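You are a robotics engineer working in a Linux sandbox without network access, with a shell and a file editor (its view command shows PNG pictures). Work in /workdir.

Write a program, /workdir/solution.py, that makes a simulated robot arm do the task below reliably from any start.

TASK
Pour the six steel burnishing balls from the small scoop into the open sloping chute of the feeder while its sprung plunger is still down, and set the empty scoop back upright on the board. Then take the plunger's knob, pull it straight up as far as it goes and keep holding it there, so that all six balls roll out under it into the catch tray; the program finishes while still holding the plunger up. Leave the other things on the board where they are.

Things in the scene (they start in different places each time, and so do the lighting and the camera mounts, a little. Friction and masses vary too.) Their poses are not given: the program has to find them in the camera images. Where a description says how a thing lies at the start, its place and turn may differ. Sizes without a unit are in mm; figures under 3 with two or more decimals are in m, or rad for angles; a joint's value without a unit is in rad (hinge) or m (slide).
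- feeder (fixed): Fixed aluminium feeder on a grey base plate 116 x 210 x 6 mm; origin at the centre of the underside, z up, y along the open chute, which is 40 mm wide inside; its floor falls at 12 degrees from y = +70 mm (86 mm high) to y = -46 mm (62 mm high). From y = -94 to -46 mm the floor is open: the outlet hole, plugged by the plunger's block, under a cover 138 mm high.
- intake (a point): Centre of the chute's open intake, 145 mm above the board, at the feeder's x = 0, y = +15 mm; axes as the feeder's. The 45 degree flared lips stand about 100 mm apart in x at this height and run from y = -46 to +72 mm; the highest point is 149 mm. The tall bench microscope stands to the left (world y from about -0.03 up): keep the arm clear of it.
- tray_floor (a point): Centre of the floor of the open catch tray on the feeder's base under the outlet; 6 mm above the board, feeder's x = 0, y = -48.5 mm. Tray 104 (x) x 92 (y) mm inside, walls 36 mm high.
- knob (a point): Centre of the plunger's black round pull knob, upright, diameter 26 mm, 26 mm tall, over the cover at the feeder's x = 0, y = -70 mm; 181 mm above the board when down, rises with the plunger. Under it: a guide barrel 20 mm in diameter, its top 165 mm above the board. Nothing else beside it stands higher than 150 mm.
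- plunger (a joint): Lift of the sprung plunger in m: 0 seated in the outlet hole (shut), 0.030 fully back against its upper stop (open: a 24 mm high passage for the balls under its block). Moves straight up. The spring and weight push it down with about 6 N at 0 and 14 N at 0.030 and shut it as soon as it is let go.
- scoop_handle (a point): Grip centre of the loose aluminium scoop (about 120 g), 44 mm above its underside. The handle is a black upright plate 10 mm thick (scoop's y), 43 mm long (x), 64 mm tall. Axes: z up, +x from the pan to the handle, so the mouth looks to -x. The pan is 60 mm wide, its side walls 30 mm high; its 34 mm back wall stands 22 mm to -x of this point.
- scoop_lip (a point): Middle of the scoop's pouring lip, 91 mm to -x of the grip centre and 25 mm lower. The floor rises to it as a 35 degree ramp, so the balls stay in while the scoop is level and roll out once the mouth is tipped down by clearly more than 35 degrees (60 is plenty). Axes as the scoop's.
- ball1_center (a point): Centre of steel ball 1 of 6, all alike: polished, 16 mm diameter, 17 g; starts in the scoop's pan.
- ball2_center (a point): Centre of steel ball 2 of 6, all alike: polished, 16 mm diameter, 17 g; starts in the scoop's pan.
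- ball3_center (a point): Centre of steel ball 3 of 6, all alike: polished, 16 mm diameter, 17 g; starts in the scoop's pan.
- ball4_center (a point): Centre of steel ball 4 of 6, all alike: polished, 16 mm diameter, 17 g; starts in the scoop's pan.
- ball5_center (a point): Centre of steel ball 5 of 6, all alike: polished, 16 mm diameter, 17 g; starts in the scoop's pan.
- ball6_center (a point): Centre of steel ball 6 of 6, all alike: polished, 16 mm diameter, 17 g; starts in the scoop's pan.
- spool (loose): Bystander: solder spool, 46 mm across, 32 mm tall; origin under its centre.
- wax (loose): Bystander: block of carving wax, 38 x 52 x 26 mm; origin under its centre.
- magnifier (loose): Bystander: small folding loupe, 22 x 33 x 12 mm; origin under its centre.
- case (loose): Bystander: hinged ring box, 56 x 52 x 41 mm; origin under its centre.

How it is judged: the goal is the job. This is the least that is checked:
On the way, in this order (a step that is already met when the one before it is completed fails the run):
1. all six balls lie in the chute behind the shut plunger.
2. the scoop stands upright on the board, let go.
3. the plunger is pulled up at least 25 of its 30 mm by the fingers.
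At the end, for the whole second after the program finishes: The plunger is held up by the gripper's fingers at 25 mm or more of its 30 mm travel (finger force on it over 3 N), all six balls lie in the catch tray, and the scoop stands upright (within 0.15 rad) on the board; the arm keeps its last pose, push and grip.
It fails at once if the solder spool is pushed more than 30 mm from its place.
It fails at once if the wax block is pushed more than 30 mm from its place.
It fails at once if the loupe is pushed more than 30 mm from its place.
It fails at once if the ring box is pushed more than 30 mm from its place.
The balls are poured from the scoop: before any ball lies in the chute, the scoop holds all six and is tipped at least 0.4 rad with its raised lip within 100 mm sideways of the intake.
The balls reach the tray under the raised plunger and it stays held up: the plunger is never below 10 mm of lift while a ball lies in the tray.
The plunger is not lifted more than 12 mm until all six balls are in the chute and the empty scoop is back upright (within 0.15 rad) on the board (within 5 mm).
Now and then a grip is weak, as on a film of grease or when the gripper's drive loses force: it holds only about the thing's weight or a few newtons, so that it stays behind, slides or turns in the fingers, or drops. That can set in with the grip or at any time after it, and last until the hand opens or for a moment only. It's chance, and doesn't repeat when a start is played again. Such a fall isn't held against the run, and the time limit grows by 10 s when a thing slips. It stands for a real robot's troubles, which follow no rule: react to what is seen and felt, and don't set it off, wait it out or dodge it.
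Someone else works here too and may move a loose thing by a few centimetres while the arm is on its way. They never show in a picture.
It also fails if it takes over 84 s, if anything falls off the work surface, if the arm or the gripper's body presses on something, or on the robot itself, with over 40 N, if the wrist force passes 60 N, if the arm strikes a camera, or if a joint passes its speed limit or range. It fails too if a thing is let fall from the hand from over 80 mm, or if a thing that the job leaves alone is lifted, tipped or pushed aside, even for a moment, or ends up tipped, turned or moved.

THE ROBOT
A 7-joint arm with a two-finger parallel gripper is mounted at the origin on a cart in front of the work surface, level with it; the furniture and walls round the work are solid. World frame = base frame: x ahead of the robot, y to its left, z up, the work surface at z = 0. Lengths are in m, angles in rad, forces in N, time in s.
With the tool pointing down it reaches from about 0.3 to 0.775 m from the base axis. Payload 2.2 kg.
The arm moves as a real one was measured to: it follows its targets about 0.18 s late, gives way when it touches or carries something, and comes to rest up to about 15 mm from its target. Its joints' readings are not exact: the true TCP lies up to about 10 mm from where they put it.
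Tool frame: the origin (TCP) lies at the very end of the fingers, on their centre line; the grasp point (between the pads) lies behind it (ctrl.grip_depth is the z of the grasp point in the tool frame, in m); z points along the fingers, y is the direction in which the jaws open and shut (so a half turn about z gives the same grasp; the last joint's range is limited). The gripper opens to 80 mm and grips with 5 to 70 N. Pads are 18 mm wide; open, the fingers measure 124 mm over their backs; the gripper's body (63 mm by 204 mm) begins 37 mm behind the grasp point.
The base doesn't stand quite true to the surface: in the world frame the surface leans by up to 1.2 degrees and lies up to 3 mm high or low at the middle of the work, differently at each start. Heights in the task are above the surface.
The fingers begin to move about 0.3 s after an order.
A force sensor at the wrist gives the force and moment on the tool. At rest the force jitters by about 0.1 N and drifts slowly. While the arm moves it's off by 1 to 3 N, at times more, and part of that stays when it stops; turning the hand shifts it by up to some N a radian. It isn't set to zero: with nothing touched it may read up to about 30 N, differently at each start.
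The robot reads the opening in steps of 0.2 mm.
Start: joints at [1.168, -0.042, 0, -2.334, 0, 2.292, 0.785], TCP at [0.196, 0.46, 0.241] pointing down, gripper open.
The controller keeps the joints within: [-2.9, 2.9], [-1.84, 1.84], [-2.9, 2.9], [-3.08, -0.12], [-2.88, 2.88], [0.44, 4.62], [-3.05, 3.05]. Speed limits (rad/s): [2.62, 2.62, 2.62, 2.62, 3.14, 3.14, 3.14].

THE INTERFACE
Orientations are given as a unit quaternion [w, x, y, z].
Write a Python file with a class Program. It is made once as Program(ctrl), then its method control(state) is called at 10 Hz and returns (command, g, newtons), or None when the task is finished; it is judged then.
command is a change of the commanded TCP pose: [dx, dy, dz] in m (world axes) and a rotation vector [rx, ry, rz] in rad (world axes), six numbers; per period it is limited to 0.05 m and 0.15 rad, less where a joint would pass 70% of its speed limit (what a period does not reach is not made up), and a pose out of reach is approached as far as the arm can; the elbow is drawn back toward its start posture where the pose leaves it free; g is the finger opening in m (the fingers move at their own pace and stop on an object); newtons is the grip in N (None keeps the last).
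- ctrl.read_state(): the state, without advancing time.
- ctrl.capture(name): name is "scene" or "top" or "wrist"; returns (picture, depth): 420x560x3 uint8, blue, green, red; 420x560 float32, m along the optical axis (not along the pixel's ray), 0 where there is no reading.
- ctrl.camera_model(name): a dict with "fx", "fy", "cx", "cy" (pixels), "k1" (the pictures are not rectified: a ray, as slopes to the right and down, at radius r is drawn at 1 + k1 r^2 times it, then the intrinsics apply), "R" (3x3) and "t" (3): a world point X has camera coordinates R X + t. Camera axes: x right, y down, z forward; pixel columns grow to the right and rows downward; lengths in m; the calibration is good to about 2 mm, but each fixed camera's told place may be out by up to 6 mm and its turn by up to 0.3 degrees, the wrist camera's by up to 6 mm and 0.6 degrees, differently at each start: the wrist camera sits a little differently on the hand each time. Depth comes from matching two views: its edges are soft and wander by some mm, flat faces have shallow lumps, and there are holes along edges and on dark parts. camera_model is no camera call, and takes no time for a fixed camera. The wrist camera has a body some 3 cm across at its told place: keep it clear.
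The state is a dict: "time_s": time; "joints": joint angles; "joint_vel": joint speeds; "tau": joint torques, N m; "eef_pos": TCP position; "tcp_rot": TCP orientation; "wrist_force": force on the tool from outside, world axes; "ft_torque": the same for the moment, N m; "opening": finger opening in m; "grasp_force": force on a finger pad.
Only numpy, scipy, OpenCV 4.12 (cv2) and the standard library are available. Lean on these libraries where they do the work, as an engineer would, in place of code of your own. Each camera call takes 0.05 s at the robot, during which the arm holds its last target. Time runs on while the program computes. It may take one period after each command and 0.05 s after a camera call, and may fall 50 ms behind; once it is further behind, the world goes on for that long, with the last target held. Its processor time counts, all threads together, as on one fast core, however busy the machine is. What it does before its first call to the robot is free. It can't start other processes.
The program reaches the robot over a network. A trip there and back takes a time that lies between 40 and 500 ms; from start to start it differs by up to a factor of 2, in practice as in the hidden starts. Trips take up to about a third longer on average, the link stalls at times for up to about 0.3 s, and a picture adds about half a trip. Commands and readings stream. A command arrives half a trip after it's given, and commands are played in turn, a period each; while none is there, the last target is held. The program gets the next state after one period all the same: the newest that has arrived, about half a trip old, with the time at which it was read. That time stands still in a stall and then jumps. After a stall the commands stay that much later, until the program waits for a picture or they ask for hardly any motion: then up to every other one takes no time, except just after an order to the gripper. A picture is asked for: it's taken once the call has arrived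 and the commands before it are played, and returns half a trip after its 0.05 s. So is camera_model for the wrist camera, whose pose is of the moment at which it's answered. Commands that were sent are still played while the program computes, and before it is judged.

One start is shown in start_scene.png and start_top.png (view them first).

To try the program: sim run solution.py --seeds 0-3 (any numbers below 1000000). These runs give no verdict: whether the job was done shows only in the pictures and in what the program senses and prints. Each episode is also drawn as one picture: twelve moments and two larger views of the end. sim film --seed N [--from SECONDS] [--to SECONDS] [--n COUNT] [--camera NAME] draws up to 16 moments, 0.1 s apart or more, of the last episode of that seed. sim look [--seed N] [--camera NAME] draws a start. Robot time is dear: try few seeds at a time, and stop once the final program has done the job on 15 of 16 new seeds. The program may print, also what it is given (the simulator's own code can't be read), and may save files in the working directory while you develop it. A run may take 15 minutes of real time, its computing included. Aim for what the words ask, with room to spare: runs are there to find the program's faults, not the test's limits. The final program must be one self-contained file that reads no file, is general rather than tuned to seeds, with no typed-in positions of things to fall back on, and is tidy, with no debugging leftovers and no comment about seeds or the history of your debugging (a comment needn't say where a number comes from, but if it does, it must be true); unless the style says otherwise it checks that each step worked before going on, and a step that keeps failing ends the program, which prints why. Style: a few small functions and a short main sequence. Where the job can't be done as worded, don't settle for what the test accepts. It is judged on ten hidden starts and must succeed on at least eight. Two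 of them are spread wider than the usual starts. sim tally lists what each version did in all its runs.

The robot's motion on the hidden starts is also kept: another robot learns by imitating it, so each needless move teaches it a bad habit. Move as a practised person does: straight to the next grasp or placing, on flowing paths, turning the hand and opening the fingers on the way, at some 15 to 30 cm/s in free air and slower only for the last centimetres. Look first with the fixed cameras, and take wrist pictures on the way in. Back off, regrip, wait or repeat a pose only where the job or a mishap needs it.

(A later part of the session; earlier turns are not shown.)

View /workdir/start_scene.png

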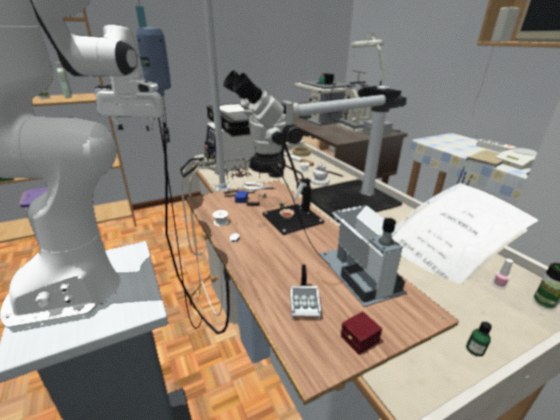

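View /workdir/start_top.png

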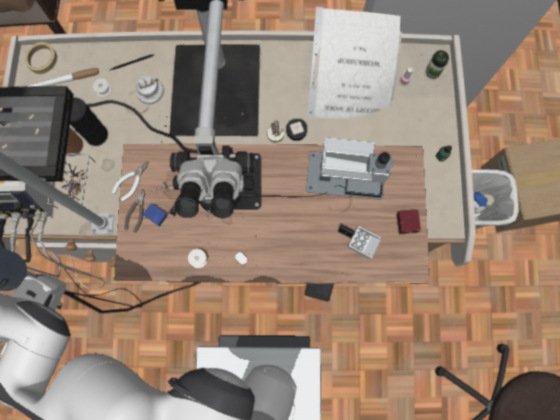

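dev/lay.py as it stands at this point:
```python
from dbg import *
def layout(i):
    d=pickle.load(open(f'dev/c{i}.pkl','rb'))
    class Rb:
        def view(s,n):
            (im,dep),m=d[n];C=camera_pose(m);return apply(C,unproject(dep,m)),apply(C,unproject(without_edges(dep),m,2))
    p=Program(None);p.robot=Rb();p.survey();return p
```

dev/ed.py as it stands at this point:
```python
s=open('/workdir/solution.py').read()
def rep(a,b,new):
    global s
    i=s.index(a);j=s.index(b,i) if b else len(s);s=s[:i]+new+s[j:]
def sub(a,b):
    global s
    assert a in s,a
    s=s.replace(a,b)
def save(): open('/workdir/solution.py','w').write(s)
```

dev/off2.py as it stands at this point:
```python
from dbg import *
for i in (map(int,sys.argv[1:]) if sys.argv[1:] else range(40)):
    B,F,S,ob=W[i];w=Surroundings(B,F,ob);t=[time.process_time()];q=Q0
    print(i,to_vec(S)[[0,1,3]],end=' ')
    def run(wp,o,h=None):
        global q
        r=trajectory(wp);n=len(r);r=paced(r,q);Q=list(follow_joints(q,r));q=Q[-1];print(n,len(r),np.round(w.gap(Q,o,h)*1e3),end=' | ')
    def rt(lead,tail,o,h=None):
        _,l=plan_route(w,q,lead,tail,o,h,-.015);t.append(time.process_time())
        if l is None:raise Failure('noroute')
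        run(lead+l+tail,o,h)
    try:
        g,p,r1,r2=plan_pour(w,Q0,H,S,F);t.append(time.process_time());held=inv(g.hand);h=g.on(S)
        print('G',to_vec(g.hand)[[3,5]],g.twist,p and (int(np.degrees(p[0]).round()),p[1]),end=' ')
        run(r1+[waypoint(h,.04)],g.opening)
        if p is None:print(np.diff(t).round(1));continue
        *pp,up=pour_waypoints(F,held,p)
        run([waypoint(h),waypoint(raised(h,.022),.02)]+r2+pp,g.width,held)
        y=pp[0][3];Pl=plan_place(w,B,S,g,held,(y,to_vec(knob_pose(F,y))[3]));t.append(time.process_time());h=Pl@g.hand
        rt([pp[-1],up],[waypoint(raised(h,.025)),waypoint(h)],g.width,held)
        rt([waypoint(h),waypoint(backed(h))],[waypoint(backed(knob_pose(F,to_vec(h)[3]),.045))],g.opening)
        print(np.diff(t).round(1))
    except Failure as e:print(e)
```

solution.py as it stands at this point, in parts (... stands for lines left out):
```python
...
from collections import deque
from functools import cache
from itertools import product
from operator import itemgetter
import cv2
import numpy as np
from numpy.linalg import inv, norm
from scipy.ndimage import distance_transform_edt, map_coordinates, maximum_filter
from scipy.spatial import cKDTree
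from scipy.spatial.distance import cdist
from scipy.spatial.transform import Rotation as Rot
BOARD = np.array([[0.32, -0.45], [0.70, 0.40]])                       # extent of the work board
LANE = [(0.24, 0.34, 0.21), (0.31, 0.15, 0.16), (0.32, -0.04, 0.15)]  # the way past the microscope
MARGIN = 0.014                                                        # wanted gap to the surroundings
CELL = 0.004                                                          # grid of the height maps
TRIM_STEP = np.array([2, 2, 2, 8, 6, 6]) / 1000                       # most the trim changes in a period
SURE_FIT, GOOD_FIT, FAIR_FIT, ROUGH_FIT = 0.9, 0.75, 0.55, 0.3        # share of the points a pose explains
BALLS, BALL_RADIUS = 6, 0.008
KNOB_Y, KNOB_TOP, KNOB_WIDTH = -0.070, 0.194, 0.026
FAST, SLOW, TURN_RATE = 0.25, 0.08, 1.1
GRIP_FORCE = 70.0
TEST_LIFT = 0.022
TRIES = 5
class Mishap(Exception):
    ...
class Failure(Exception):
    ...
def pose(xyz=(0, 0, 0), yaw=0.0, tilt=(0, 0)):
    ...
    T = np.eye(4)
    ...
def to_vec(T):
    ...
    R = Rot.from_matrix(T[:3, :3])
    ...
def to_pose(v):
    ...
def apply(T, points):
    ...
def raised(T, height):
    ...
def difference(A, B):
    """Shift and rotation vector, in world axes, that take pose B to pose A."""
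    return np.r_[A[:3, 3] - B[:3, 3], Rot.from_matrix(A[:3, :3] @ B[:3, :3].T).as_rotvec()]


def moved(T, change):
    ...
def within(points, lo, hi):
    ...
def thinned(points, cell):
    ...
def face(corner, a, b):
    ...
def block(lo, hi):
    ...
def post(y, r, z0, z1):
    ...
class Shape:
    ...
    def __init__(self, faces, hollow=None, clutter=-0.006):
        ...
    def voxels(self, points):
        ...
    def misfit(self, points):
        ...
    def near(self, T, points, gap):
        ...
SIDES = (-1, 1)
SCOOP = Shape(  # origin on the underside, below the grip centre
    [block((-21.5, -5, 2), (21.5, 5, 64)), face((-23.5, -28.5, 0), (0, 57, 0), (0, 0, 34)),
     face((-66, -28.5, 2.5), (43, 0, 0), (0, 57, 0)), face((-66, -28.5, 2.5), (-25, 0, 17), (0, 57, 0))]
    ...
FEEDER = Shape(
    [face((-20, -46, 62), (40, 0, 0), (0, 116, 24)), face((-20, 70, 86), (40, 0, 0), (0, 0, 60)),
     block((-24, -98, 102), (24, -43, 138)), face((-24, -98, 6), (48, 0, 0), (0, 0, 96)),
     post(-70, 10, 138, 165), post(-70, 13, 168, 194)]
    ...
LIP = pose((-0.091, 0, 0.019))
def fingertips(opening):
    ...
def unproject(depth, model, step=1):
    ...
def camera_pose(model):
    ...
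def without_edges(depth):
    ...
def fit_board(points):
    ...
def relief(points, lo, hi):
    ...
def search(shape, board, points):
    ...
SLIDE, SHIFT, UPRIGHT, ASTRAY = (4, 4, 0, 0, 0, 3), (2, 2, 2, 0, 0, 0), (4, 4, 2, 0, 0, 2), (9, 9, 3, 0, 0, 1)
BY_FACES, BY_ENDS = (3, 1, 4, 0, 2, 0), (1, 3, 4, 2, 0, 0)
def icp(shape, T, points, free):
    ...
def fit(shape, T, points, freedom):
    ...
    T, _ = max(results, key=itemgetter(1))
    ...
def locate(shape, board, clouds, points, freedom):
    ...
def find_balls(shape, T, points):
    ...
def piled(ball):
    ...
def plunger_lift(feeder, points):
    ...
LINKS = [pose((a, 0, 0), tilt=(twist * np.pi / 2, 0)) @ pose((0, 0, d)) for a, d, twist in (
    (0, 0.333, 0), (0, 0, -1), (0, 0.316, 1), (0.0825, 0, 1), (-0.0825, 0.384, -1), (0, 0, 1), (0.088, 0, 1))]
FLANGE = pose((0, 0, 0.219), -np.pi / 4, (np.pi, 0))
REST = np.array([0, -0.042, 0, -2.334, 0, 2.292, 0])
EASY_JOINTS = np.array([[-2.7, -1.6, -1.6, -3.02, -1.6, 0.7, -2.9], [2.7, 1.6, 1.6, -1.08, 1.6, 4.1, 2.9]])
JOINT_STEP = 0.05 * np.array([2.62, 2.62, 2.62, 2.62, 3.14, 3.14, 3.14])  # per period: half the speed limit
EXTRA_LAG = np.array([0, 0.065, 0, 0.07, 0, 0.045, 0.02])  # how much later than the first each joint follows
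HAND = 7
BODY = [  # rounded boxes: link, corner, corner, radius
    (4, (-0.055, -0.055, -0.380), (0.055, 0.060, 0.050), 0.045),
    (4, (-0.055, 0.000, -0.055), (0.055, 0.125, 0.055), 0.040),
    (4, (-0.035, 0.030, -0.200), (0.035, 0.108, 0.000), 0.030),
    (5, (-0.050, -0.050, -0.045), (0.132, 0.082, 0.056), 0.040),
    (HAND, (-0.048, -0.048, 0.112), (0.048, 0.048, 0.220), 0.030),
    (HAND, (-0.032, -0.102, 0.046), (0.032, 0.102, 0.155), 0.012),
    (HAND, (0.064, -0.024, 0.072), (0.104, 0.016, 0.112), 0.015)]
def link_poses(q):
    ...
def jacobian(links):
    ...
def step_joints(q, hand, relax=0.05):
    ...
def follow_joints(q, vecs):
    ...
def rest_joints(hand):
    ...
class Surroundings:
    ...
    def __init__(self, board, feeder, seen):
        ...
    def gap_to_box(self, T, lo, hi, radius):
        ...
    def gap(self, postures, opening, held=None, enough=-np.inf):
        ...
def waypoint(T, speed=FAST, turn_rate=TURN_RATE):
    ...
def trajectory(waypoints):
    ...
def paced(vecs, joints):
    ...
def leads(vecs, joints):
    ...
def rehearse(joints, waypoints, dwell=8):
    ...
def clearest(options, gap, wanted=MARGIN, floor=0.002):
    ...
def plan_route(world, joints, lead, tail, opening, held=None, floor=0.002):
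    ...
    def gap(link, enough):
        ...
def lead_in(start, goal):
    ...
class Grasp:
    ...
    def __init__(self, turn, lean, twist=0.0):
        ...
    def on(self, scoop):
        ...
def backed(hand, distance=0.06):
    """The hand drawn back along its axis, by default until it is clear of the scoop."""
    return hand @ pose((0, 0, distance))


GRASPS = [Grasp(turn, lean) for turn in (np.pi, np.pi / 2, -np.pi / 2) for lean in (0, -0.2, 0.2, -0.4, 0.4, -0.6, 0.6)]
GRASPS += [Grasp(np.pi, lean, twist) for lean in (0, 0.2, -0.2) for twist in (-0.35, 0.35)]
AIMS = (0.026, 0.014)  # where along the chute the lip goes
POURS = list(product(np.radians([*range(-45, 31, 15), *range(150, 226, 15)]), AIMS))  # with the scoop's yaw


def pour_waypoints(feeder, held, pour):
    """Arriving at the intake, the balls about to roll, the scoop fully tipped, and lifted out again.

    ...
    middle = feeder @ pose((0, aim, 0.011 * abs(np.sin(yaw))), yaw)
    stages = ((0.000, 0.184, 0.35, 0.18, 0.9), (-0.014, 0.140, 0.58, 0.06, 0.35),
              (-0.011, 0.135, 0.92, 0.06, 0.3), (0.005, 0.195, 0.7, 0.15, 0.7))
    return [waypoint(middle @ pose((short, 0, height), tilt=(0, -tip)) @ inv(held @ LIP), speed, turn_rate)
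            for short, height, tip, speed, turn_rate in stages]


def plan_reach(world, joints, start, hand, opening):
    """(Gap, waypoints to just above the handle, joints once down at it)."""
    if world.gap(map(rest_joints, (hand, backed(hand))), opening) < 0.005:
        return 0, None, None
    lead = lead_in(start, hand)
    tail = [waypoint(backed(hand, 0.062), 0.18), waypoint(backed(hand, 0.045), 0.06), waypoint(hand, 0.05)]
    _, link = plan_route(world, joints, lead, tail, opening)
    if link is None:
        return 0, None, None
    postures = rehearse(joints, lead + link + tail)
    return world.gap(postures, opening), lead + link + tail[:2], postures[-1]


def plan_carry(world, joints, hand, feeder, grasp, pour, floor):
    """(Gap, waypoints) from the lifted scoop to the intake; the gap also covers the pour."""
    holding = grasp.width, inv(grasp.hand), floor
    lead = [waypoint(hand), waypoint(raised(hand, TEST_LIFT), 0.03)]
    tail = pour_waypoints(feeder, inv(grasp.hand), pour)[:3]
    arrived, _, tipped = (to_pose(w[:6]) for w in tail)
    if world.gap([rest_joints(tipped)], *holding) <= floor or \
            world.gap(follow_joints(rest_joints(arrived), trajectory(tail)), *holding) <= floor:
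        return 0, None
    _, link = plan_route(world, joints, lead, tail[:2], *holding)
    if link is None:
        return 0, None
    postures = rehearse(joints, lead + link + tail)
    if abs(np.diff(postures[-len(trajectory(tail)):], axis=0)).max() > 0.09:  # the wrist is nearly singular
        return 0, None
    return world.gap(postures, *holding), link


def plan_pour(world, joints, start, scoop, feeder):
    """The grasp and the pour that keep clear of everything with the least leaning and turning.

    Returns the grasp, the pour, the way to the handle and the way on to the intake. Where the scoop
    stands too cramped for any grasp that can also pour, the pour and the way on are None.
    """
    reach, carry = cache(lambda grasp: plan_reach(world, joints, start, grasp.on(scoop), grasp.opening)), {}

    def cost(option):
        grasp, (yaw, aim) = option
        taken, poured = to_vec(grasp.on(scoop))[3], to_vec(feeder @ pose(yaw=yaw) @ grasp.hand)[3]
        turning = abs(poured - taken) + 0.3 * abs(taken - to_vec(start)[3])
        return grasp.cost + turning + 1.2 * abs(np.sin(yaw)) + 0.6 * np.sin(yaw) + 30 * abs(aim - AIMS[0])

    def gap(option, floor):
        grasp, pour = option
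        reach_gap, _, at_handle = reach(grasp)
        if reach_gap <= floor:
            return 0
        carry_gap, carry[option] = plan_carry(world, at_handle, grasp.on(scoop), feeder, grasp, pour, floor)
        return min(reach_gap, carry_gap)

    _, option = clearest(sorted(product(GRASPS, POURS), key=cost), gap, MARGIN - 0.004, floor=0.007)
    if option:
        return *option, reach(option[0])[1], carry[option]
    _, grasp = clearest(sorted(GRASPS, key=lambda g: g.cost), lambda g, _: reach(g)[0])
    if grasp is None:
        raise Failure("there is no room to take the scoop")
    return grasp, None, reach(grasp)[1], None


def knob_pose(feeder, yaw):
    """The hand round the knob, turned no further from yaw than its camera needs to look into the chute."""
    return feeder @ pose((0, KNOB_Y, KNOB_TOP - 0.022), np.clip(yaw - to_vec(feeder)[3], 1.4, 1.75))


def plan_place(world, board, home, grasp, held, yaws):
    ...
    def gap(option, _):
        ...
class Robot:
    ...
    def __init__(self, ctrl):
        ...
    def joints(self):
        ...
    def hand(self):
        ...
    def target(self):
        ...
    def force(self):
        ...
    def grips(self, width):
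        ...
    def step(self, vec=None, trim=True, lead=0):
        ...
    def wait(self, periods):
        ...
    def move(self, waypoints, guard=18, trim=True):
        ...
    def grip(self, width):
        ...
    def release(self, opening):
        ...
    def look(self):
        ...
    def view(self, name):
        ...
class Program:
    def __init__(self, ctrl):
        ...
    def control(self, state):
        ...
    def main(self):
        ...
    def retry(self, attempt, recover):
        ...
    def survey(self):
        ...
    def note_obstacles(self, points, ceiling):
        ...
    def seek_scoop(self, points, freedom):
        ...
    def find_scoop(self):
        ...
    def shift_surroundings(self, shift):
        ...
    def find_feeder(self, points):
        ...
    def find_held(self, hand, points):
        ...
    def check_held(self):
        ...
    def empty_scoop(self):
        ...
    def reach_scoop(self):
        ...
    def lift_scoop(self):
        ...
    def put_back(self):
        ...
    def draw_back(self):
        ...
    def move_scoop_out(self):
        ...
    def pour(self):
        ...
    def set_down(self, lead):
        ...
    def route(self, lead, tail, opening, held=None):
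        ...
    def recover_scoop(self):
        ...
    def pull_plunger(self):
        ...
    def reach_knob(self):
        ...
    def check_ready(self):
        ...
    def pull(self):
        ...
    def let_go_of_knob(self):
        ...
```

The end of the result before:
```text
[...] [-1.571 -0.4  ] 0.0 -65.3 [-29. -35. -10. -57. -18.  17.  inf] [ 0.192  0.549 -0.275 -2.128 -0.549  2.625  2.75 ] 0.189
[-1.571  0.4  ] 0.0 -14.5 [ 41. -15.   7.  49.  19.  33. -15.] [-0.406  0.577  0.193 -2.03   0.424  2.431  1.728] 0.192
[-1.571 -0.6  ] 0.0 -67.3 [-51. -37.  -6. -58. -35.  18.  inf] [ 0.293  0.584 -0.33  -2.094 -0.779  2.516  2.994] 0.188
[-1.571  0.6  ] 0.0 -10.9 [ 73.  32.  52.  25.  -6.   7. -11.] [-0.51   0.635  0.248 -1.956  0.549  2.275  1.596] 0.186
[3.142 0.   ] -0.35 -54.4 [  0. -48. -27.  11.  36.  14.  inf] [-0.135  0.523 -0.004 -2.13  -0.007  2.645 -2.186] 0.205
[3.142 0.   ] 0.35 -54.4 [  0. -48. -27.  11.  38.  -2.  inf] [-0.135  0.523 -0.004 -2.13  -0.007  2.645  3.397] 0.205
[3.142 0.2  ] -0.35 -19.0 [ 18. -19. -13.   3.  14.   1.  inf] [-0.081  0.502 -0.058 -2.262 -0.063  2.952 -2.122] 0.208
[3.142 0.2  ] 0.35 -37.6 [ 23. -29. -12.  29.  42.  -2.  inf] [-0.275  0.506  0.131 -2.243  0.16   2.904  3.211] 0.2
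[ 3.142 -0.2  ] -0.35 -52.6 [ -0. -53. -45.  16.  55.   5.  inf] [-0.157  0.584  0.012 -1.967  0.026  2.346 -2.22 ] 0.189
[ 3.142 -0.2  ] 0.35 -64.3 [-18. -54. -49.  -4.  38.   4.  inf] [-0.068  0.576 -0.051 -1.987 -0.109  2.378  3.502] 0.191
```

```bash
cd /workdir && export OMP_NUM_THREADS=1 OPENBLAS_NUM_THREADS=1 && python3 - <<'E'
import sys;sys.path.insert(0,'dev')
from lay import *
p=layout(40);w=p.world
def near(T,lo,hi,r):
    c,h=np.add(lo,hi)/2,np.subtract(hi,lo)/2;d=abs((w.points-T[:3,3])@T[:3,:3]-c)-h+r;g=norm(np.maximum(d,0),axis=1)+np.minimum(d.max(1),0)-r-w.berth;k=g.argmin();return round(g[k]*1e3),w.points[k],int((g<.008).sum())
for g in [Grasp(np.pi,.6),Grasp(np.pi,.8),Grasp(np.pi,.6,.3),Grasp(np.pi,.6,-.3),Grasp(np.pi/2,-.6),Grasp(np.pi/2,-.5),Grasp(np.pi/2,-.5,-.3),Grasp(np.pi/2,-.5,.3)]:
    print(to_vec(g.hand)[[3,5]],g.twist);y=g.opening/2
    for h in (g.on(p.scoop),backed(g.on(p.scoop))):
        l=link_poses(rest_joints(h))
        for i,(k,*b) in enumerate(BODY+[(HAND, (-0.009, -y - 0.015, 0), (0.009, y + 0.015, 0.02), 0.003),(HAND, (-0.012, -y - 0.023, 0.02), (0.012, y + 0.023, 0.046), 0.003)]):
            r=near(l[k],*b)
            if r[0]<8:print('   ',i,*r)
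img=np.zeros((800,1600,3),np.uint8);P=w.points;P=P[within(P,(.35,-.35,0),(.75,.1,.5))]
for q in P[np.argsort(P[:,2])]:
    c=[int(v) for v in cv2.applyColorMap(np.uint8([[min(255,q[2]*600)]]),cv2.COLORMAP_TURBO)[0,0]]
    cv2.circle(img,(int((.1-q[1])*1700),int((.78-q[0])*1700)),3,c,-1);cv2.circle(img,(800+int((.1-q[1])*1700),790-int(q[2]*1600)),2,c,-1)
for q in apply(p.scoop,SCOOP.points[::7]):cv2.circle(img,(int((.1-q[1])*1700),int((.78-q[0])*1700)),1,(255,255,255));cv2.circle(img,(800+int((.1-q[1])*1700),790-int(q[2]*1600)),1,(255,255,255))
cv2.imwrite('dev/B.png',img)
E
```

View /workdir/dev/B.png

```text
[3.142 0.6  ] 0.0
    5 5 [0.508 0.026 0.203] 2
    5 -4 [0.507 0.011 0.209] 10
[3.142 0.8  ] 0.0
[3.142 0.6  ] 0.3
    5 -2 [ 0.517 -0.202  0.141] 58
    1 -9 [0.497 0.011 0.307] 72
    5 -2 [ 0.517 -0.202  0.141] 22
[3.142 0.6  ] -0.3
    5 0 [0.532 0.037 0.2  ] 5
    5 -30 [0.508 0.026 0.203] 72
[ 1.571 -0.6  ] 0.0
    4 -6 [ 0.595 -0.188  0.145] 37
    5 7 [ 0.602 -0.188  0.152] 1
    5 5 [ 0.602 -0.188  0.152] 2
[ 1.571 -0.5  ] 0.0
    4 6 [ 0.595 -0.188  0.145] 3
[ 1.571 -0.5  ] -0.3
    1 0 [ 0.519 -0.     0.308] 12
    5 6 [ 0.602 -0.188  0.152] 1
    5 6 [ 0.602 -0.188  0.152] 1
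[ 1.571 -0.5  ] 0.3
    1 7 [0.555 0.002 0.296] 3
    4 7 [ 0.574 -0.193  0.147] 3
```

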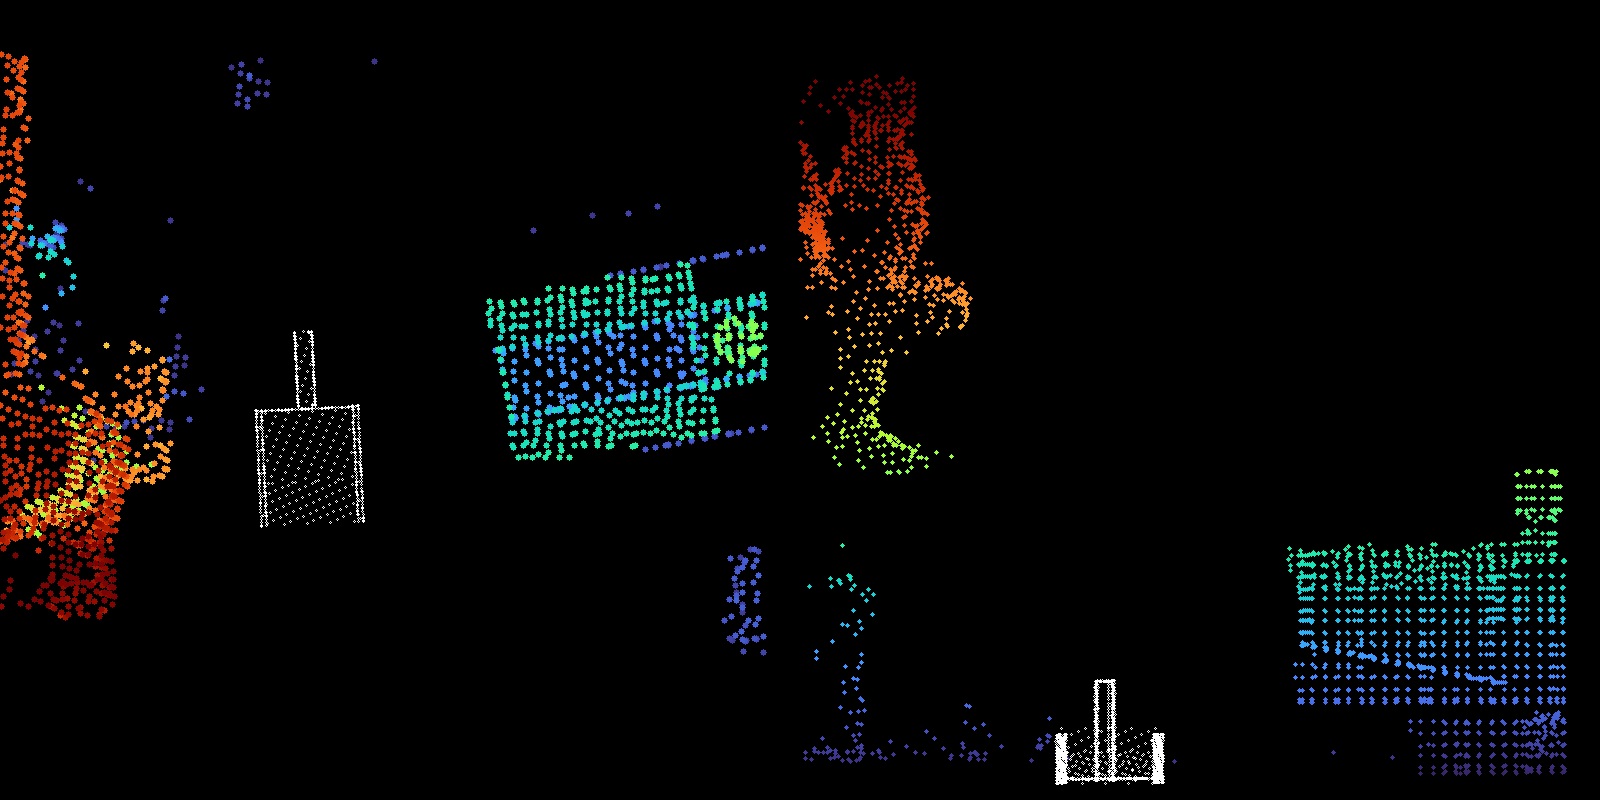

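```bash
cd /workdir && export OMP_NUM_THREADS=1 OPENBLAS_NUM_THREADS=1 && cat > dev/e27.py <<'E'
from ed import *
sub("AIMS = (0.026",'''TIGHT_GRASPS = GRASPS + [Grasp(turn, lean) for turn in (np.pi / 2, -np.pi / 2) for lean in np.arange(-0.7, 0.8, 0.2)]
TIGHT_GRASPS += [Grasp(np.pi, lean, twist) for lean in np.arange(-0.7, 0.8, 0.2) for twist in (0, -0.15, 0.15, -0.3, 0.3)]
AIMS = (0.026''')
rep("def plan_reach","def plan_carry",'''def plan_reach(world, joints, start, hand, opening, floor=0.005):
    """(Gap, waypoints to just above the handle, joints once down at it); no waypoints if the gap is below floor."""
    if world.gap(map(rest_joints, (hand, backed(hand))), opening) < floor:
        return floor, None, None
    lead = lead_in(start, hand)
    tail = [waypoint(backed(hand, 0.062), 0.18), waypoint(backed(hand, 0.045), 0.06), waypoint(hand, 0.05)]
    _, link = plan_route(world, joints, lead, tail, opening, floor=floor - 0.003)
    if link is None:
        return floor, None, None
    postures = rehearse(joints, lead + link + tail)
    return world.gap(postures, opening), lead + link + tail[:2], postures[-1]


''')
rep("    _, grasp = clearest(sorted(GRASPS","def knob_pose",'''    squeeze = {}

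    def squeeze_gap(grasp, floor):
        found, squeeze[grasp], _ = plan_reach(world, joints, start, grasp.on(scoop), grasp.opening, floor)
        return found

    _, grasp = clearest(sorted(TIGHT_GRASPS, key=lambda g: g.cost), squeeze_gap, floor=-0.004)
    if grasp is None:
        raise Failure("there is no room to take the scoop")
    return grasp, None, squeeze[grasp], None


''')
save()
E
(cd dev; python3 e27.py); cat > dev/syn.py <<'E'
from lay import *
rng=np.random.default_rng(1);p=layout(40)
seen=p.seen[(p.seen[:,1]>-.02)|(p.seen[:,2]>.22)]
cases=[(p.scoop,p.feeder)]
Sx=np.array([[*apply(w[2],[-.035,0,0])[:2],*to_vec(w[1])[[0,1,3]]] for w in W]);print(Sx.min(0),Sx.max(0))
while len(cases)<26:
    F=W[rng.integers(40)][1];F=p.board@pose((*F[:2,3],0),to_vec(F)[3]);S=p.board@pose((rng.uniform(.44,.54),rng.uniform(-.15,-.07),0),rng.uniform(-3.14,3.14))@pose((.035,0,0))
    if within(apply(inv(F)@S,SCOOP.points),(-.07,-.117,-1),(.07,.117,1)).any() or apply(S,SCOOP.points)[:,1].max()>-.025:continue
    cases.append((S,F))
for S,F in cases:
    w=Surroundings(p.board,F,seen);t=time.process_time();print(to_vec(S)[[0,1,3]],to_vec(F)[:2],end=' ')
    try:
        g,way,r1,r2=plan_pour(w,Q0,H,S,F);h=g.on(S);Q=rehearse(Q0,r1+[waypoint(h,.05)]);print(to_vec(g.hand)[[3,5]],g.twist,way and round(np.degrees(way[0])),round(w.gap(Q,g.opening)*1e3),end=' ')
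        if not way:
            held=inv(g.hand);up=raised(h,.022);y=to_vec(h)[3];Pl=plan_place(w,p.board,pose((-.06,-.06,0))@S,g,held,(y,to_vec(knob_pose(F,y))[3]));h2=Pl@g.hand
            gap,l=plan_route(w,Q[-1],[waypoint(up)],[waypoint(raised(h2,.025),.2),waypoint(h2,.06)],g.width,held,-.015);print('out',round(gap*1e3),to_vec(Pl)[[0,1,3]],end=' ')
            if l:
                q=rehearse(Q[-1],[waypoint(h),waypoint(up)]+l+[waypoint(h2),waypoint(backed(h2,.05))])[-1];g,way,_,_=plan_pour(w,q,backed(h2,.05),Pl,F);print(to_vec(g.hand)[[3,5]],way and round(np.degrees(way[0])),end=' ')
    except Failure as e:print(e,end=' ')
    print(round(time.process_time()-t,1))
E
python3 dev/syn.py
```

```text
[ 0.371 -0.364  0.533 -0.321 -0.212] [ 0.544 -0.049  0.617 -0.128  0.189]
[ 0.563 -0.08   0.048] [ 0.566 -0.267] [3.142 0.7  ] 0 None 7 out 7 [ 0.503 -0.146 -0.131] [3.142 0.2  ] -30 4.6
[ 0.494 -0.113  1.592] [ 0.612 -0.235] [ 3.142 -0.1  ] 0.3 None 10 out 16 [ 0.4   -0.213  3.287] [ 3.142 -0.2  ] 195 16.6
[ 0.514 -0.159 -0.608] [ 0.61  -0.253] [3.142 0.2  ] 0.0 -15 11 3.5
[ 0.455 -0.063  2.899] [ 0.595 -0.257] [ 3.142 -0.6  ] 0.0 180 32 3.5
[ 0.511 -0.132 -2.412] [ 0.561 -0.271] [-1.571  0.2  ] 0.0 195 8 2.5
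[ 0.529 -0.065  0.71 ] [ 0.6   -0.318] [3.142 0.7  ] 0.15 None 15 out 28 [ 0.412 -0.131  2.625] [3.142 0.   ] 225 4.2
[ 0.478 -0.117 -0.255] [ 0.587 -0.203] [3.142 0.3  ] 0 None 16 out 16 [ 0.38  -0.202 -1.693] [3.142 0.   ] -30 15.7
[ 0.425 -0.071  2.215] [ 0.57  -0.293] [1.571 0.2  ] 0.0 210 11 6.4
[ 0.501 -0.081  0.06 ] [ 0.593 -0.188] [3.142 0.7  ] -0.15 None 18 out 23 [ 0.469 -0.155 -0.351] [ 3.142 -0.2  ] -15 11.0
[ 0.49  -0.152 -2.628] [ 0.616 -0.301] [1.571 0.   ] 0.0 225 11 4.9
[ 0.515 -0.117  1.089] [ 0.6   -0.318] [3.142 0.5  ] -0.3 None 23 out 16 [ 0.42  -0.179  2.14 ] [3.142 0.   ] 225 14.2
[ 0.456 -0.123 -1.811] [ 0.57  -0.293] [3.142 0.   ] 0.0 210 13 2.1
[ 0.506 -0.116  0.836] [ 0.585 -0.311] [3.142 0.5  ] -0.15 None 12 out 22 [ 0.404 -0.171  2.106] [3.142 0.   ] 225 17.1
[ 0.514 -0.067  1.949] [ 0.596 -0.292] [3.142 0.7  ] -0.3 None 12 out 28 [ 0.415 -0.102  2.245] [3.142 0.   ] 210 2.3
[ 0.433 -0.145 -2.68 ] [ 0.617 -0.258] [ 3.142 -0.2  ] 0.0 225 26 1.0
[ 0.495 -0.086  1.036] [ 0.612 -0.235] [3.142 0.7  ] -0.15 None 10 out 4 [ 0.422 -0.142  1.433] [3.142 0.   ] 30 4.3
[ 0.5   -0.14  -0.831] [ 0.594 -0.179] [3.142 0.3  ] 0.3 None 15 out 21 [ 0.436 -0.203 -0.984] [1.571 0.   ] 30 9.6
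[ 0.437 -0.098  2.962] [ 0.61  -0.253] [ 3.142 -0.2  ] 0.0 210 35 5.3
[ 0.541 -0.157 -0.675] [ 0.616 -0.301] [3.142 0.4  ] 0.0 -30 12 4.3
[ 0.537 -0.09   0.135] [ 0.575 -0.261] [3.142 0.7  ] -0.15 None 14 out 16 [ 0.476 -0.164 -0.283] [3.142 0.   ] -15 5.4
[ 0.407 -0.104  2.962] [ 0.612 -0.154] [ 3.142 -0.2  ] 0.0 180 38 1.9
[ 0.482 -0.174 -1.743] [ 0.594 -0.179] [-1.571  0.   ] 0.0 30 15 6.2
[ 0.487 -0.085  1.832] [ 0.603 -0.282] [3.142 0.6  ] 0.0 None 14 out 19 [ 0.371 -0.177  3.096] [3.142 0.   ] 225 12.7
[ 0.469 -0.122 -1.562] [ 0.586 -0.246] [1.571 0.   ] 0.0 195 12 3.3
[ 0.531 -0.072  1.72 ] [ 0.587 -0.321] [3.142 0.7  ] -0.3 None 15 out 29 [ 0.382 -0.161  2.973] [3.142 0.   ] 210 9.7
[ 0.459 -0.109  3.356] [ 0.59 -0.31] [3.142 0.   ] 0.0 225 10 2.7
```

```bash
cd /workdir && export OMP_NUM_THREADS=1 OPENBLAS_NUM_THREADS=1 && cat > dev/e28.py <<'E'
from ed import *
sub('''        found, squeeze[grasp], _ = plan_reach(world, joints, start, grasp.on(scoop), grasp.opening, floor)
        return found
''','''        found, squeeze[grasp], at_handle = plan_reach(world, joints, start, grasp.on(scoop), grasp.opening, floor)
        return min(found, world.gap([at_handle], grasp.width, inv(grasp.hand))) if found > floor else floor
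''')
save()
E
(cd dev; python3 e28.py); sed 's/^for S,F in cases:/for S,F in [cases[i] for i in (1,6,12)]:/' dev/syn.py > dev/syn2.py; cd dev; (cd ..; python3 -m cProfile -s cumtime dev/syn2.py | head -45 | cut -c1-140)
```

```text
[ 0.371 -0.364  0.533 -0.321 -0.212] [ 0.544 -0.049  0.617 -0.128  0.189]
[ 0.494 -0.113  1.592] [ 0.612 -0.235] [ 3.142 -0.1  ] 0.3 None 10 out 16 [ 0.4   -0.213  3.287] [ 3.142 -0.2  ] 195 35.8
[ 0.478 -0.117 -0.255] [ 0.587 -0.203] [3.142 0.3  ] 0 None 16 out 16 [ 0.38  -0.202 -1.693] [3.142 0.   ] -30 27.3
[ 0.506 -0.116  0.836] [ 0.585 -0.311] [3.142 0.5  ] -0.15 None 12 out 22 [ 0.404 -0.171  2.106] [3.142 0.   ] 225 27.4
         49531463 function calls (49515768 primitive calls) in 92.389 seconds

   Ordered by: cumulative time

   ncalls  tottime  percall  cumtime  percall filename:lineno(function)
    397/1    0.005    0.000   92.402   92.402 {built-in method builtins.exec}
        1    0.006    0.006   92.402   92.402 syn2.py:1(<module>)
        6    0.001    0.000   89.728   14.955 solution.py:550(plan_pour)
    93/15    0.015    0.000   88.002    5.867 solution.py:437(clearest)
      288    0.010    0.000   84.475    0.293 solution.py:519(plan_reach)
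     4150    1.164    0.000   79.778    0.019 solution.py:374(gap)
       81    0.051    0.001   78.555    0.970 solution.py:449(plan_route)
     3326    0.054    0.000   75.069    0.023 solution.py:461(gap)
      191    0.002    0.000   59.214    0.310 solution.py:577(squeeze_gap)
    55865    0.197    0.000   43.673    0.001 solution.py:342(follow_joints)
    56228    3.424    0.000   43.648    0.001 solution.py:332(step_joints)
     2027    0.005    0.000   28.635    0.014 solution.py:564(gap)
   496780    1.152    0.000   25.683    0.000 solution.py:388(<genexpr>)
       97    0.001    0.000   25.301    0.261 solution.py:556(<lambda>)
   448323   15.546    0.000   24.671    0.000 solution.py:366(gap_to_box)
   112456    5.069    0.000   18.441    0.000 solution.py:71(difference)
   162134    1.453    0.000   14.822    0.000 solution.py:327(jacobian)
   162257    3.332    0.000   11.506    0.000 numeric.py:1556(cross)
   162135    8.229    0.000    9.844    0.000 solution.py:318(link_poses)
   620406    2.623    0.000    8.897    0.000 _linalg.py:2623(norm)
   536449    2.254    0.000    8.143    0.000 numeric.py:1482(moveaxis)
   126729    3.679    0.000    7.373    0.000 numeric.py:2373(isclose)
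  1072898    3.099    0.000    4.810    0.000 numeric.py:1420(normalize_axis_tuple)
  1474520    4.622    0.000    4.622    0.000 {method 'reduce' of 'numpy.ufunc' objects}
    49678    0.275    0.000    4.107    0.000 _linalg.py:2591(_multi_svd_norm)
       52    0.003    0.000    3.667    0.071 solution.py:431(rehearse)
   155000    2.459    0.000    3.331    0.000 _index_tricks_impl.py:344(__getitem__)
      143    0.005    0.000    3.317    0.023 solution.py:532(plan_carry)
   506934    1.162    0.000    3.285    0.000 fromnumeric.py:89(_wrapreduction_any_all)
   112456    1.507    0.000    3.276    0.000 _linalg.py:382(solve)
      971    0.021    0.000    3.183    0.003 solution.py:348(rest_joints)
    63289    2.619    0.000    2.973    0.000 solution.py:43(pose)
   380187    0.421    0.000    2.886    0.000 fromnumeric.py:2589(all)
    53007    0.110    0.000    2.791    0.000 solution.py:59(to_pose)
    49678    1.798    0.000    2.418    0.000 _linalg.py:1689(svd)
   536468    0.437    0.000    2.308    0.000 {built-in method builtins.sorted}
```

```bash
cd /workdir && export OMP_NUM_THREADS=1 OPENBLAS_NUM_THREADS=1 && cat > dev/e29.py <<'E'
from ed import *
sub("np.r_[A[:3, 3] - B[:3, 3], Rot.from_matrix(A[:3, :3] @ B[:3, :3].T).as_rotvec()]","np.append(A[:3, 3] - B[:3, 3], cv2.Rodrigues(A[:3, :3] @ B[:3, :3].T)[0])")
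sub("opening, floor=0.005):","opening, floor=0.007):")
rep("    squeeze = {}","def knob_pose",'''    grasp, route = plan_squeeze(world, joints, start, scoop)
    return grasp, None, route, None


def plan_squeeze(world, joints, start, scoop):
    """The roomiest grasp of a cramped scoop, whether it pours or not, and the way to it."""
    def room(grasp):
        down, up = map(rest_joints, (grasp.on(scoop), backed(grasp.on(scoop))))
        return min(MARGIN, world.gap([down, up], grasp.opening), world.gap([down], grasp.width, inv(grasp.hand)))

    routes, rooms = {}, {grasp: room(grasp) for grasp in TIGHT_GRASPS}

    def gap(grasp, floor):
        if rooms[grasp] <= floor:
            return floor
        found, routes[grasp], _ = plan_reach(world, joints, start, grasp.on(scoop), grasp.opening, floor)
        return min(found, rooms[grasp])

    _, grasp = clearest(sorted(rooms, key=lambda g: g.cost - 500 * rooms[g]), gap, 0.008, floor=-0.004)
    if grasp is None:
        raise Failure("there is no room to take the scoop")
    return grasp, routes[grasp]


''')
sub("TIGHT_GRASPS += [Grasp(np.pi, lean, twist) for lean in np.arange(-0.7, 0.8, 0.2) for twist in (0, -0.15, 0.15, -0.3, 0.3)]","TIGHT_GRASPS += [Grasp(np.pi, *way) for way in product(np.arange(-0.7, 0.8, 0.2), (0, -0.15, 0.15, -0.3, 0.3))]")
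save()
E
(cd dev; python3 e29.py); python3 dev/syn.py; python3 dev/off2.py > dev/o7.txt; sed 's/\[[0-9. ]*\]$//' dev/o6.txt > /tmp/a; sed 's/\[[0-9. ]*\]$//' dev/o7.txt > /tmp/b; diff /tmp/a /tmp/b; grep -o '\[[0-9. ]*\]$' dev/o7.txt | cut -c2-5 | tr '\n' ' '
```

```text
[ 0.371 -0.364  0.533 -0.321 -0.212] [ 0.544 -0.049  0.617 -0.128  0.189]
[ 0.563 -0.08   0.048] [ 0.566 -0.267] [3.142 0.7  ] 0 None 7 out 7 [ 0.503 -0.146 -0.131] [3.142 0.2  ] -30 3.8
[ 0.494 -0.113  1.592] [ 0.612 -0.235] [ 3.142 -0.1  ] 0.3 None 10 out 16 [ 0.4   -0.213  3.287] [ 3.142 -0.2  ] 195 14.9
[ 0.514 -0.159 -0.608] [ 0.61  -0.253] [3.142 0.2  ] 0.0 -15 11 3.2
[ 0.455 -0.063  2.899] [ 0.595 -0.257] [ 3.142 -0.6  ] 0.0 180 32 2.3
[ 0.511 -0.132 -2.412] [ 0.561 -0.271] [-1.571  0.2  ] 0.0 195 8 1.2
[ 0.529 -0.065  0.71 ] [ 0.6   -0.318] [ 1.571 -0.7  ] 0.0 None 10 out 11 [ 0.462 -0.177 -0.982] [1.571 0.   ] -30 3.4
[ 0.478 -0.117 -0.255] [ 0.587 -0.203] [3.142 0.3  ] 0 None 16 out 16 [ 0.38  -0.202 -1.693] [3.142 0.   ] -30 9.5
[ 0.425 -0.071  2.215] [ 0.57  -0.293] [1.571 0.2  ] 0.0 210 11 4.6
[ 0.501 -0.081  0.06 ] [ 0.593 -0.188] [3.142 0.7  ] -0.15 None 18 out 23 [ 0.469 -0.155 -0.351] [ 3.142 -0.2  ] -15 6.9
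[ 0.49  -0.152 -2.628] [ 0.616 -0.301] [1.571 0.   ] 0.0 225 11 5.0
[ 0.515 -0.117  1.089] [ 0.6   -0.318] [3.142 0.4  ] 0.0 None 10 out 14 [ 0.416 -0.182  2.29 ] [3.142 0.   ] 225 8.7
[ 0.456 -0.123 -1.811] [ 0.57  -0.293] [3.142 0.   ] 0.0 210 13 1.2
[ 0.506 -0.116  0.836] [ 0.585 -0.311] [ 1.571 -0.5  ] 0.0 None 12 out 13 [ 0.444 -0.229 -0.902] [3.142 0.   ] -30 7.8
[ 0.514 -0.067  1.949] [ 0.596 -0.292] [3.142 0.7  ] -0.3 None 12 out 28 [ 0.415 -0.102  2.245] [3.142 0.   ] 210 1.8
[ 0.433 -0.145 -2.68 ] [ 0.617 -0.258] [ 3.142 -0.2  ] 0.0 225 26 1.1
[ 0.495 -0.086  1.036] [ 0.612 -0.235] [3.142 0.7  ] -0.15 None 10 out 4 [ 0.422 -0.142  1.433] [3.142 0.   ] 30 1.2
[ 0.5   -0.14  -0.831] [ 0.594 -0.179] [3.142 0.2  ] 0.35 None 10 out 11 [ 0.447 -0.191 -0.509] [ 3.142 -0.2  ] -45 6.8
[ 0.437 -0.098  2.962] [ 0.61  -0.253] [ 3.142 -0.2  ] 0.0 210 35 4.8
[ 0.541 -0.157 -0.675] [ 0.616 -0.301] [3.142 0.4  ] 0.0 -30 12 3.8
[ 0.537 -0.09   0.135] [ 0.575 -0.261] [3.142 0.7  ] -0.15 None 14 out 16 [ 0.476 -0.164 -0.283] [3.142 0.   ] -15 4.0
[ 0.407 -0.104  2.962] [ 0.612 -0.154] [ 3.142 -0.2  ] 0.0 180 38 1.7
[ 0.482 -0.174 -1.743] [ 0.594 -0.179] [-1.571  0.   ] 0.0 30 15 5.1
[ 0.487 -0.085  1.832] [ 0.603 -0.282] [3.142 0.6  ] 0.0 None 14 out 19 [ 0.371 -0.177  3.096] [3.142 0.   ] 225 5.7
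[ 0.469 -0.122 -1.562] [ 0.586 -0.246] [1.571 0.   ] 0.0 195 12 5.0
[ 0.531 -0.072  1.72 ] [ 0.587 -0.321] [3.142 0.7  ] -0.15 None 13 out 29 [ 0.386 -0.119  2.598] [3.142 0.   ] 210 5.4
[ 0.459 -0.109  3.356] [ 0.59 -0.31] [3.142 0.   ] 0.0 225 10 1.4
1c1
< 0 [ 0.369 -0.229  2.052] G [-1.571  0.   ] 0.0 (195, 0.026) 48 48 35.0 | 47 47 17.0 | 20 21 21.0 | 18 18 23.0 | 
---
> 0 [ 0.369 -0.229  2.052] G [-1.571  0.   ] 0.0 (195, 0.026) 48 48 35.0 | 47 47 17.0 | 20 21 20.0 | 18 18 23.0 | 
7c7
< 6 [ 0.426 -0.334 -1.754] G [3.142 0.   ] 0.0 (225, 0.026) 52 52 18.0 | 45 45 12.0 | 21 22 19.0 | 18 18 23.0 | 
---
> 6 [ 0.426 -0.334 -1.754] G [3.142 0.   ] 0.0 (225, 0.026) 52 52 18.0 | 45 45 12.0 | 21 22 18.0 | 18 18 23.0 | 
9,10c9,10
< 8 [ 0.429 -0.258  0.855] G [1.571 0.   ] 0.0 (30, 0.026) 50 51 29.0 | 51 51 17.0 | 25 26 14.0 | 17 17 23.0 | 
< 9 [ 0.385 -0.25  -1.83 ] G [3.142 0.   ] 0.0 (225, 0.026) 49 49 22.0 | 46 46 16.0 | 21 23 19.0 | 17 17 16.0 | 
---
> 8 [ 0.429 -0.258  0.855] G [1.571 0.   ] 0.0 (30, 0.026) 50 51 29.0 | 51 51 17.0 | 25 26 12.0 | 17 17 23.0 | 
> 9 [ 0.385 -0.25  -1.83 ] G [3.142 0.   ] 0.0 (225, 0.026) 49 49 22.0 | 46 46 16.0 | 21 23 18.0 | 17 17 16.0 | 
19c19
< 18 [ 0.518 -0.33   1.455] G [-1.571 -0.4  ] 0.0 (150, 0.026) 53 54 14.0 | 50 50 16.0 | 24 24 15.0 | 15 15 15.0 | 
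---
> 18 [ 0.518 -0.33   1.455] G [-1.571 -0.4  ] 0.0 (150, 0.026) 53 54 14.0 | 50 50 15.0 | 24 24 15.0 | 15 15 15.0 | 
21,22c21,22
< 20 [ 0.468 -0.179  1.507] G [1.571 0.   ] 0.0 (195, 0.026) 57 57 25.0 | 73 73 14.0 | 21 22 21.0 | 22 22 23.0 | 
< 21 [ 0.472 -0.157  3.194] G [-1.571  0.   ] 0.0 (225, 0.026) 51 51 12.0 | 48 48 17.0 | 22 22 19.0 | 18 18 16.0 | 
---
> 20 [ 0.468 -0.179  1.507] G [1.571 0.   ] 0.0 (195, 0.026) 57 57 25.0 | 73 73 14.0 | 21 22 20.0 | 22 22 23.0 | 
> 21 [ 0.472 -0.157  3.194] G [-1.571  0.   ] 0.0 (225, 0.026) 51 51 12.0 | 48 48 17.0 | 22 22 18.0 | 18 18 16.0 | 
24c24
< 23 [ 0.449 -0.12   0.951] G [-1.571 -0.4  ] 0.0 (180, 0.026) 48 53 21.0 | 55 77 17.0 | 20 22 19.0 | 17 17 23.0 | 
---
> 23 [ 0.449 -0.12   0.951] G [-1.571 -0.4  ] 0.0 (180, 0.026) 48 53 21.0 | 55 77 16.0 | 20 22 17.0 | 17 17 23.0 | 
28,29c28,29
< 27 [ 0.515 -0.079  2.579] G [-1.571 -0.6  ] 0.0 (30, 0.014) 48 57 19.0 | 56 59 17.0 | 25 32 21.0 | 20 32 15.0 | 
< 28 [ 0.414 -0.26  -1.877] G [ 3.142 -0.2  ] 0.0 (195, 0.026) 50 51 26.0 | 46 47 18.0 | 22 24 20.0 | 18 18 23.0 | 
---
> 27 [ 0.515 -0.079  2.579] G [-1.571 -0.6  ] 0.0 (30, 0.014) 48 57 19.0 | 56 59 17.0 | 25 32 20.0 | 20 32 15.0 | 
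> 28 [ 0.414 -0.26  -1.877] G [ 3.142 -0.2  ] 0.0 (195, 0.026) 50 51 26.0 | 46 47 18.0 | 22 24 19.0 | 18 18 23.0 | 
35,36c35,36
< 34 [ 0.367 -0.334 -2.752] G [3.142 0.   ] 0.0 (180, 0.026) 52 52 26.0 | 47 47 18.0 | 21 22 18.0 | 17 17 14.0 | 
< 35 [ 0.386 -0.248  3.228] G [-1.571  0.   ] 0.0 (180, 0.026) 49 49 32.0 | 45 45 14.0 | 20 22 19.0 | 17 17 23.0 | 
---
> 34 [ 0.367 -0.334 -2.752] G [3.142 0.   ] 0.0 (180, 0.026) 52 52 26.0 | 47 47 18.0 | 21 22 17.0 | 17 17 14.0 | 
> 35 [ 0.386 -0.248  3.228] G [-1.571  0.   ] 0.0 (180, 0.026) 49 49 32.0 | 45 45 14.0 | 20 22 18.0 | 17 17 23.0 | 
38c38
< 37 [ 0.364 -0.243 -2.764] G [ 3.142 -0.2  ] 0.0 (195, 0.026) 48 49 32.0 | 46 47 18.0 | 22 23 17.0 | 18 18 23.0 | 
---
> 37 [ 0.364 -0.243 -2.764] G [ 3.142 -0.2  ] 0.0 (195, 0.026) 48 49 32.0 | 46 47 17.0 | 22 23 17.0 | 18 18 23.0 | 
40c40
< 39 [ 0.374 -0.208  3.124] G [-1.571  0.   ] 0.0 (210, 0.026) 47 47 30.0 | 46 46 18.0 | 21 23 20.0 | 17 17 12.0 | 
---
> 39 [ 0.374 -0.208  3.124] G [-1.571  0.   ] 0.0 (210, 0.026) 47 47 30.0 | 46 46 17.0 | 21 23 20.0 | 17 17 12.0 | 
0.6  1.   1.8  0.8  0.5  4.9  0.6  1.1  0.9  0.5  1.9  0.5  1.6  1.4] 0.7  0.6  0.4  1.1  1.4  3.8  8.4  1.8  0.7  2.4  2.3  1.7  4.   4.3  1.2  1.2  3.6  0.9  0.9  0.7  0.4  0.5  0.5  1.2  1.4  0.9
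```

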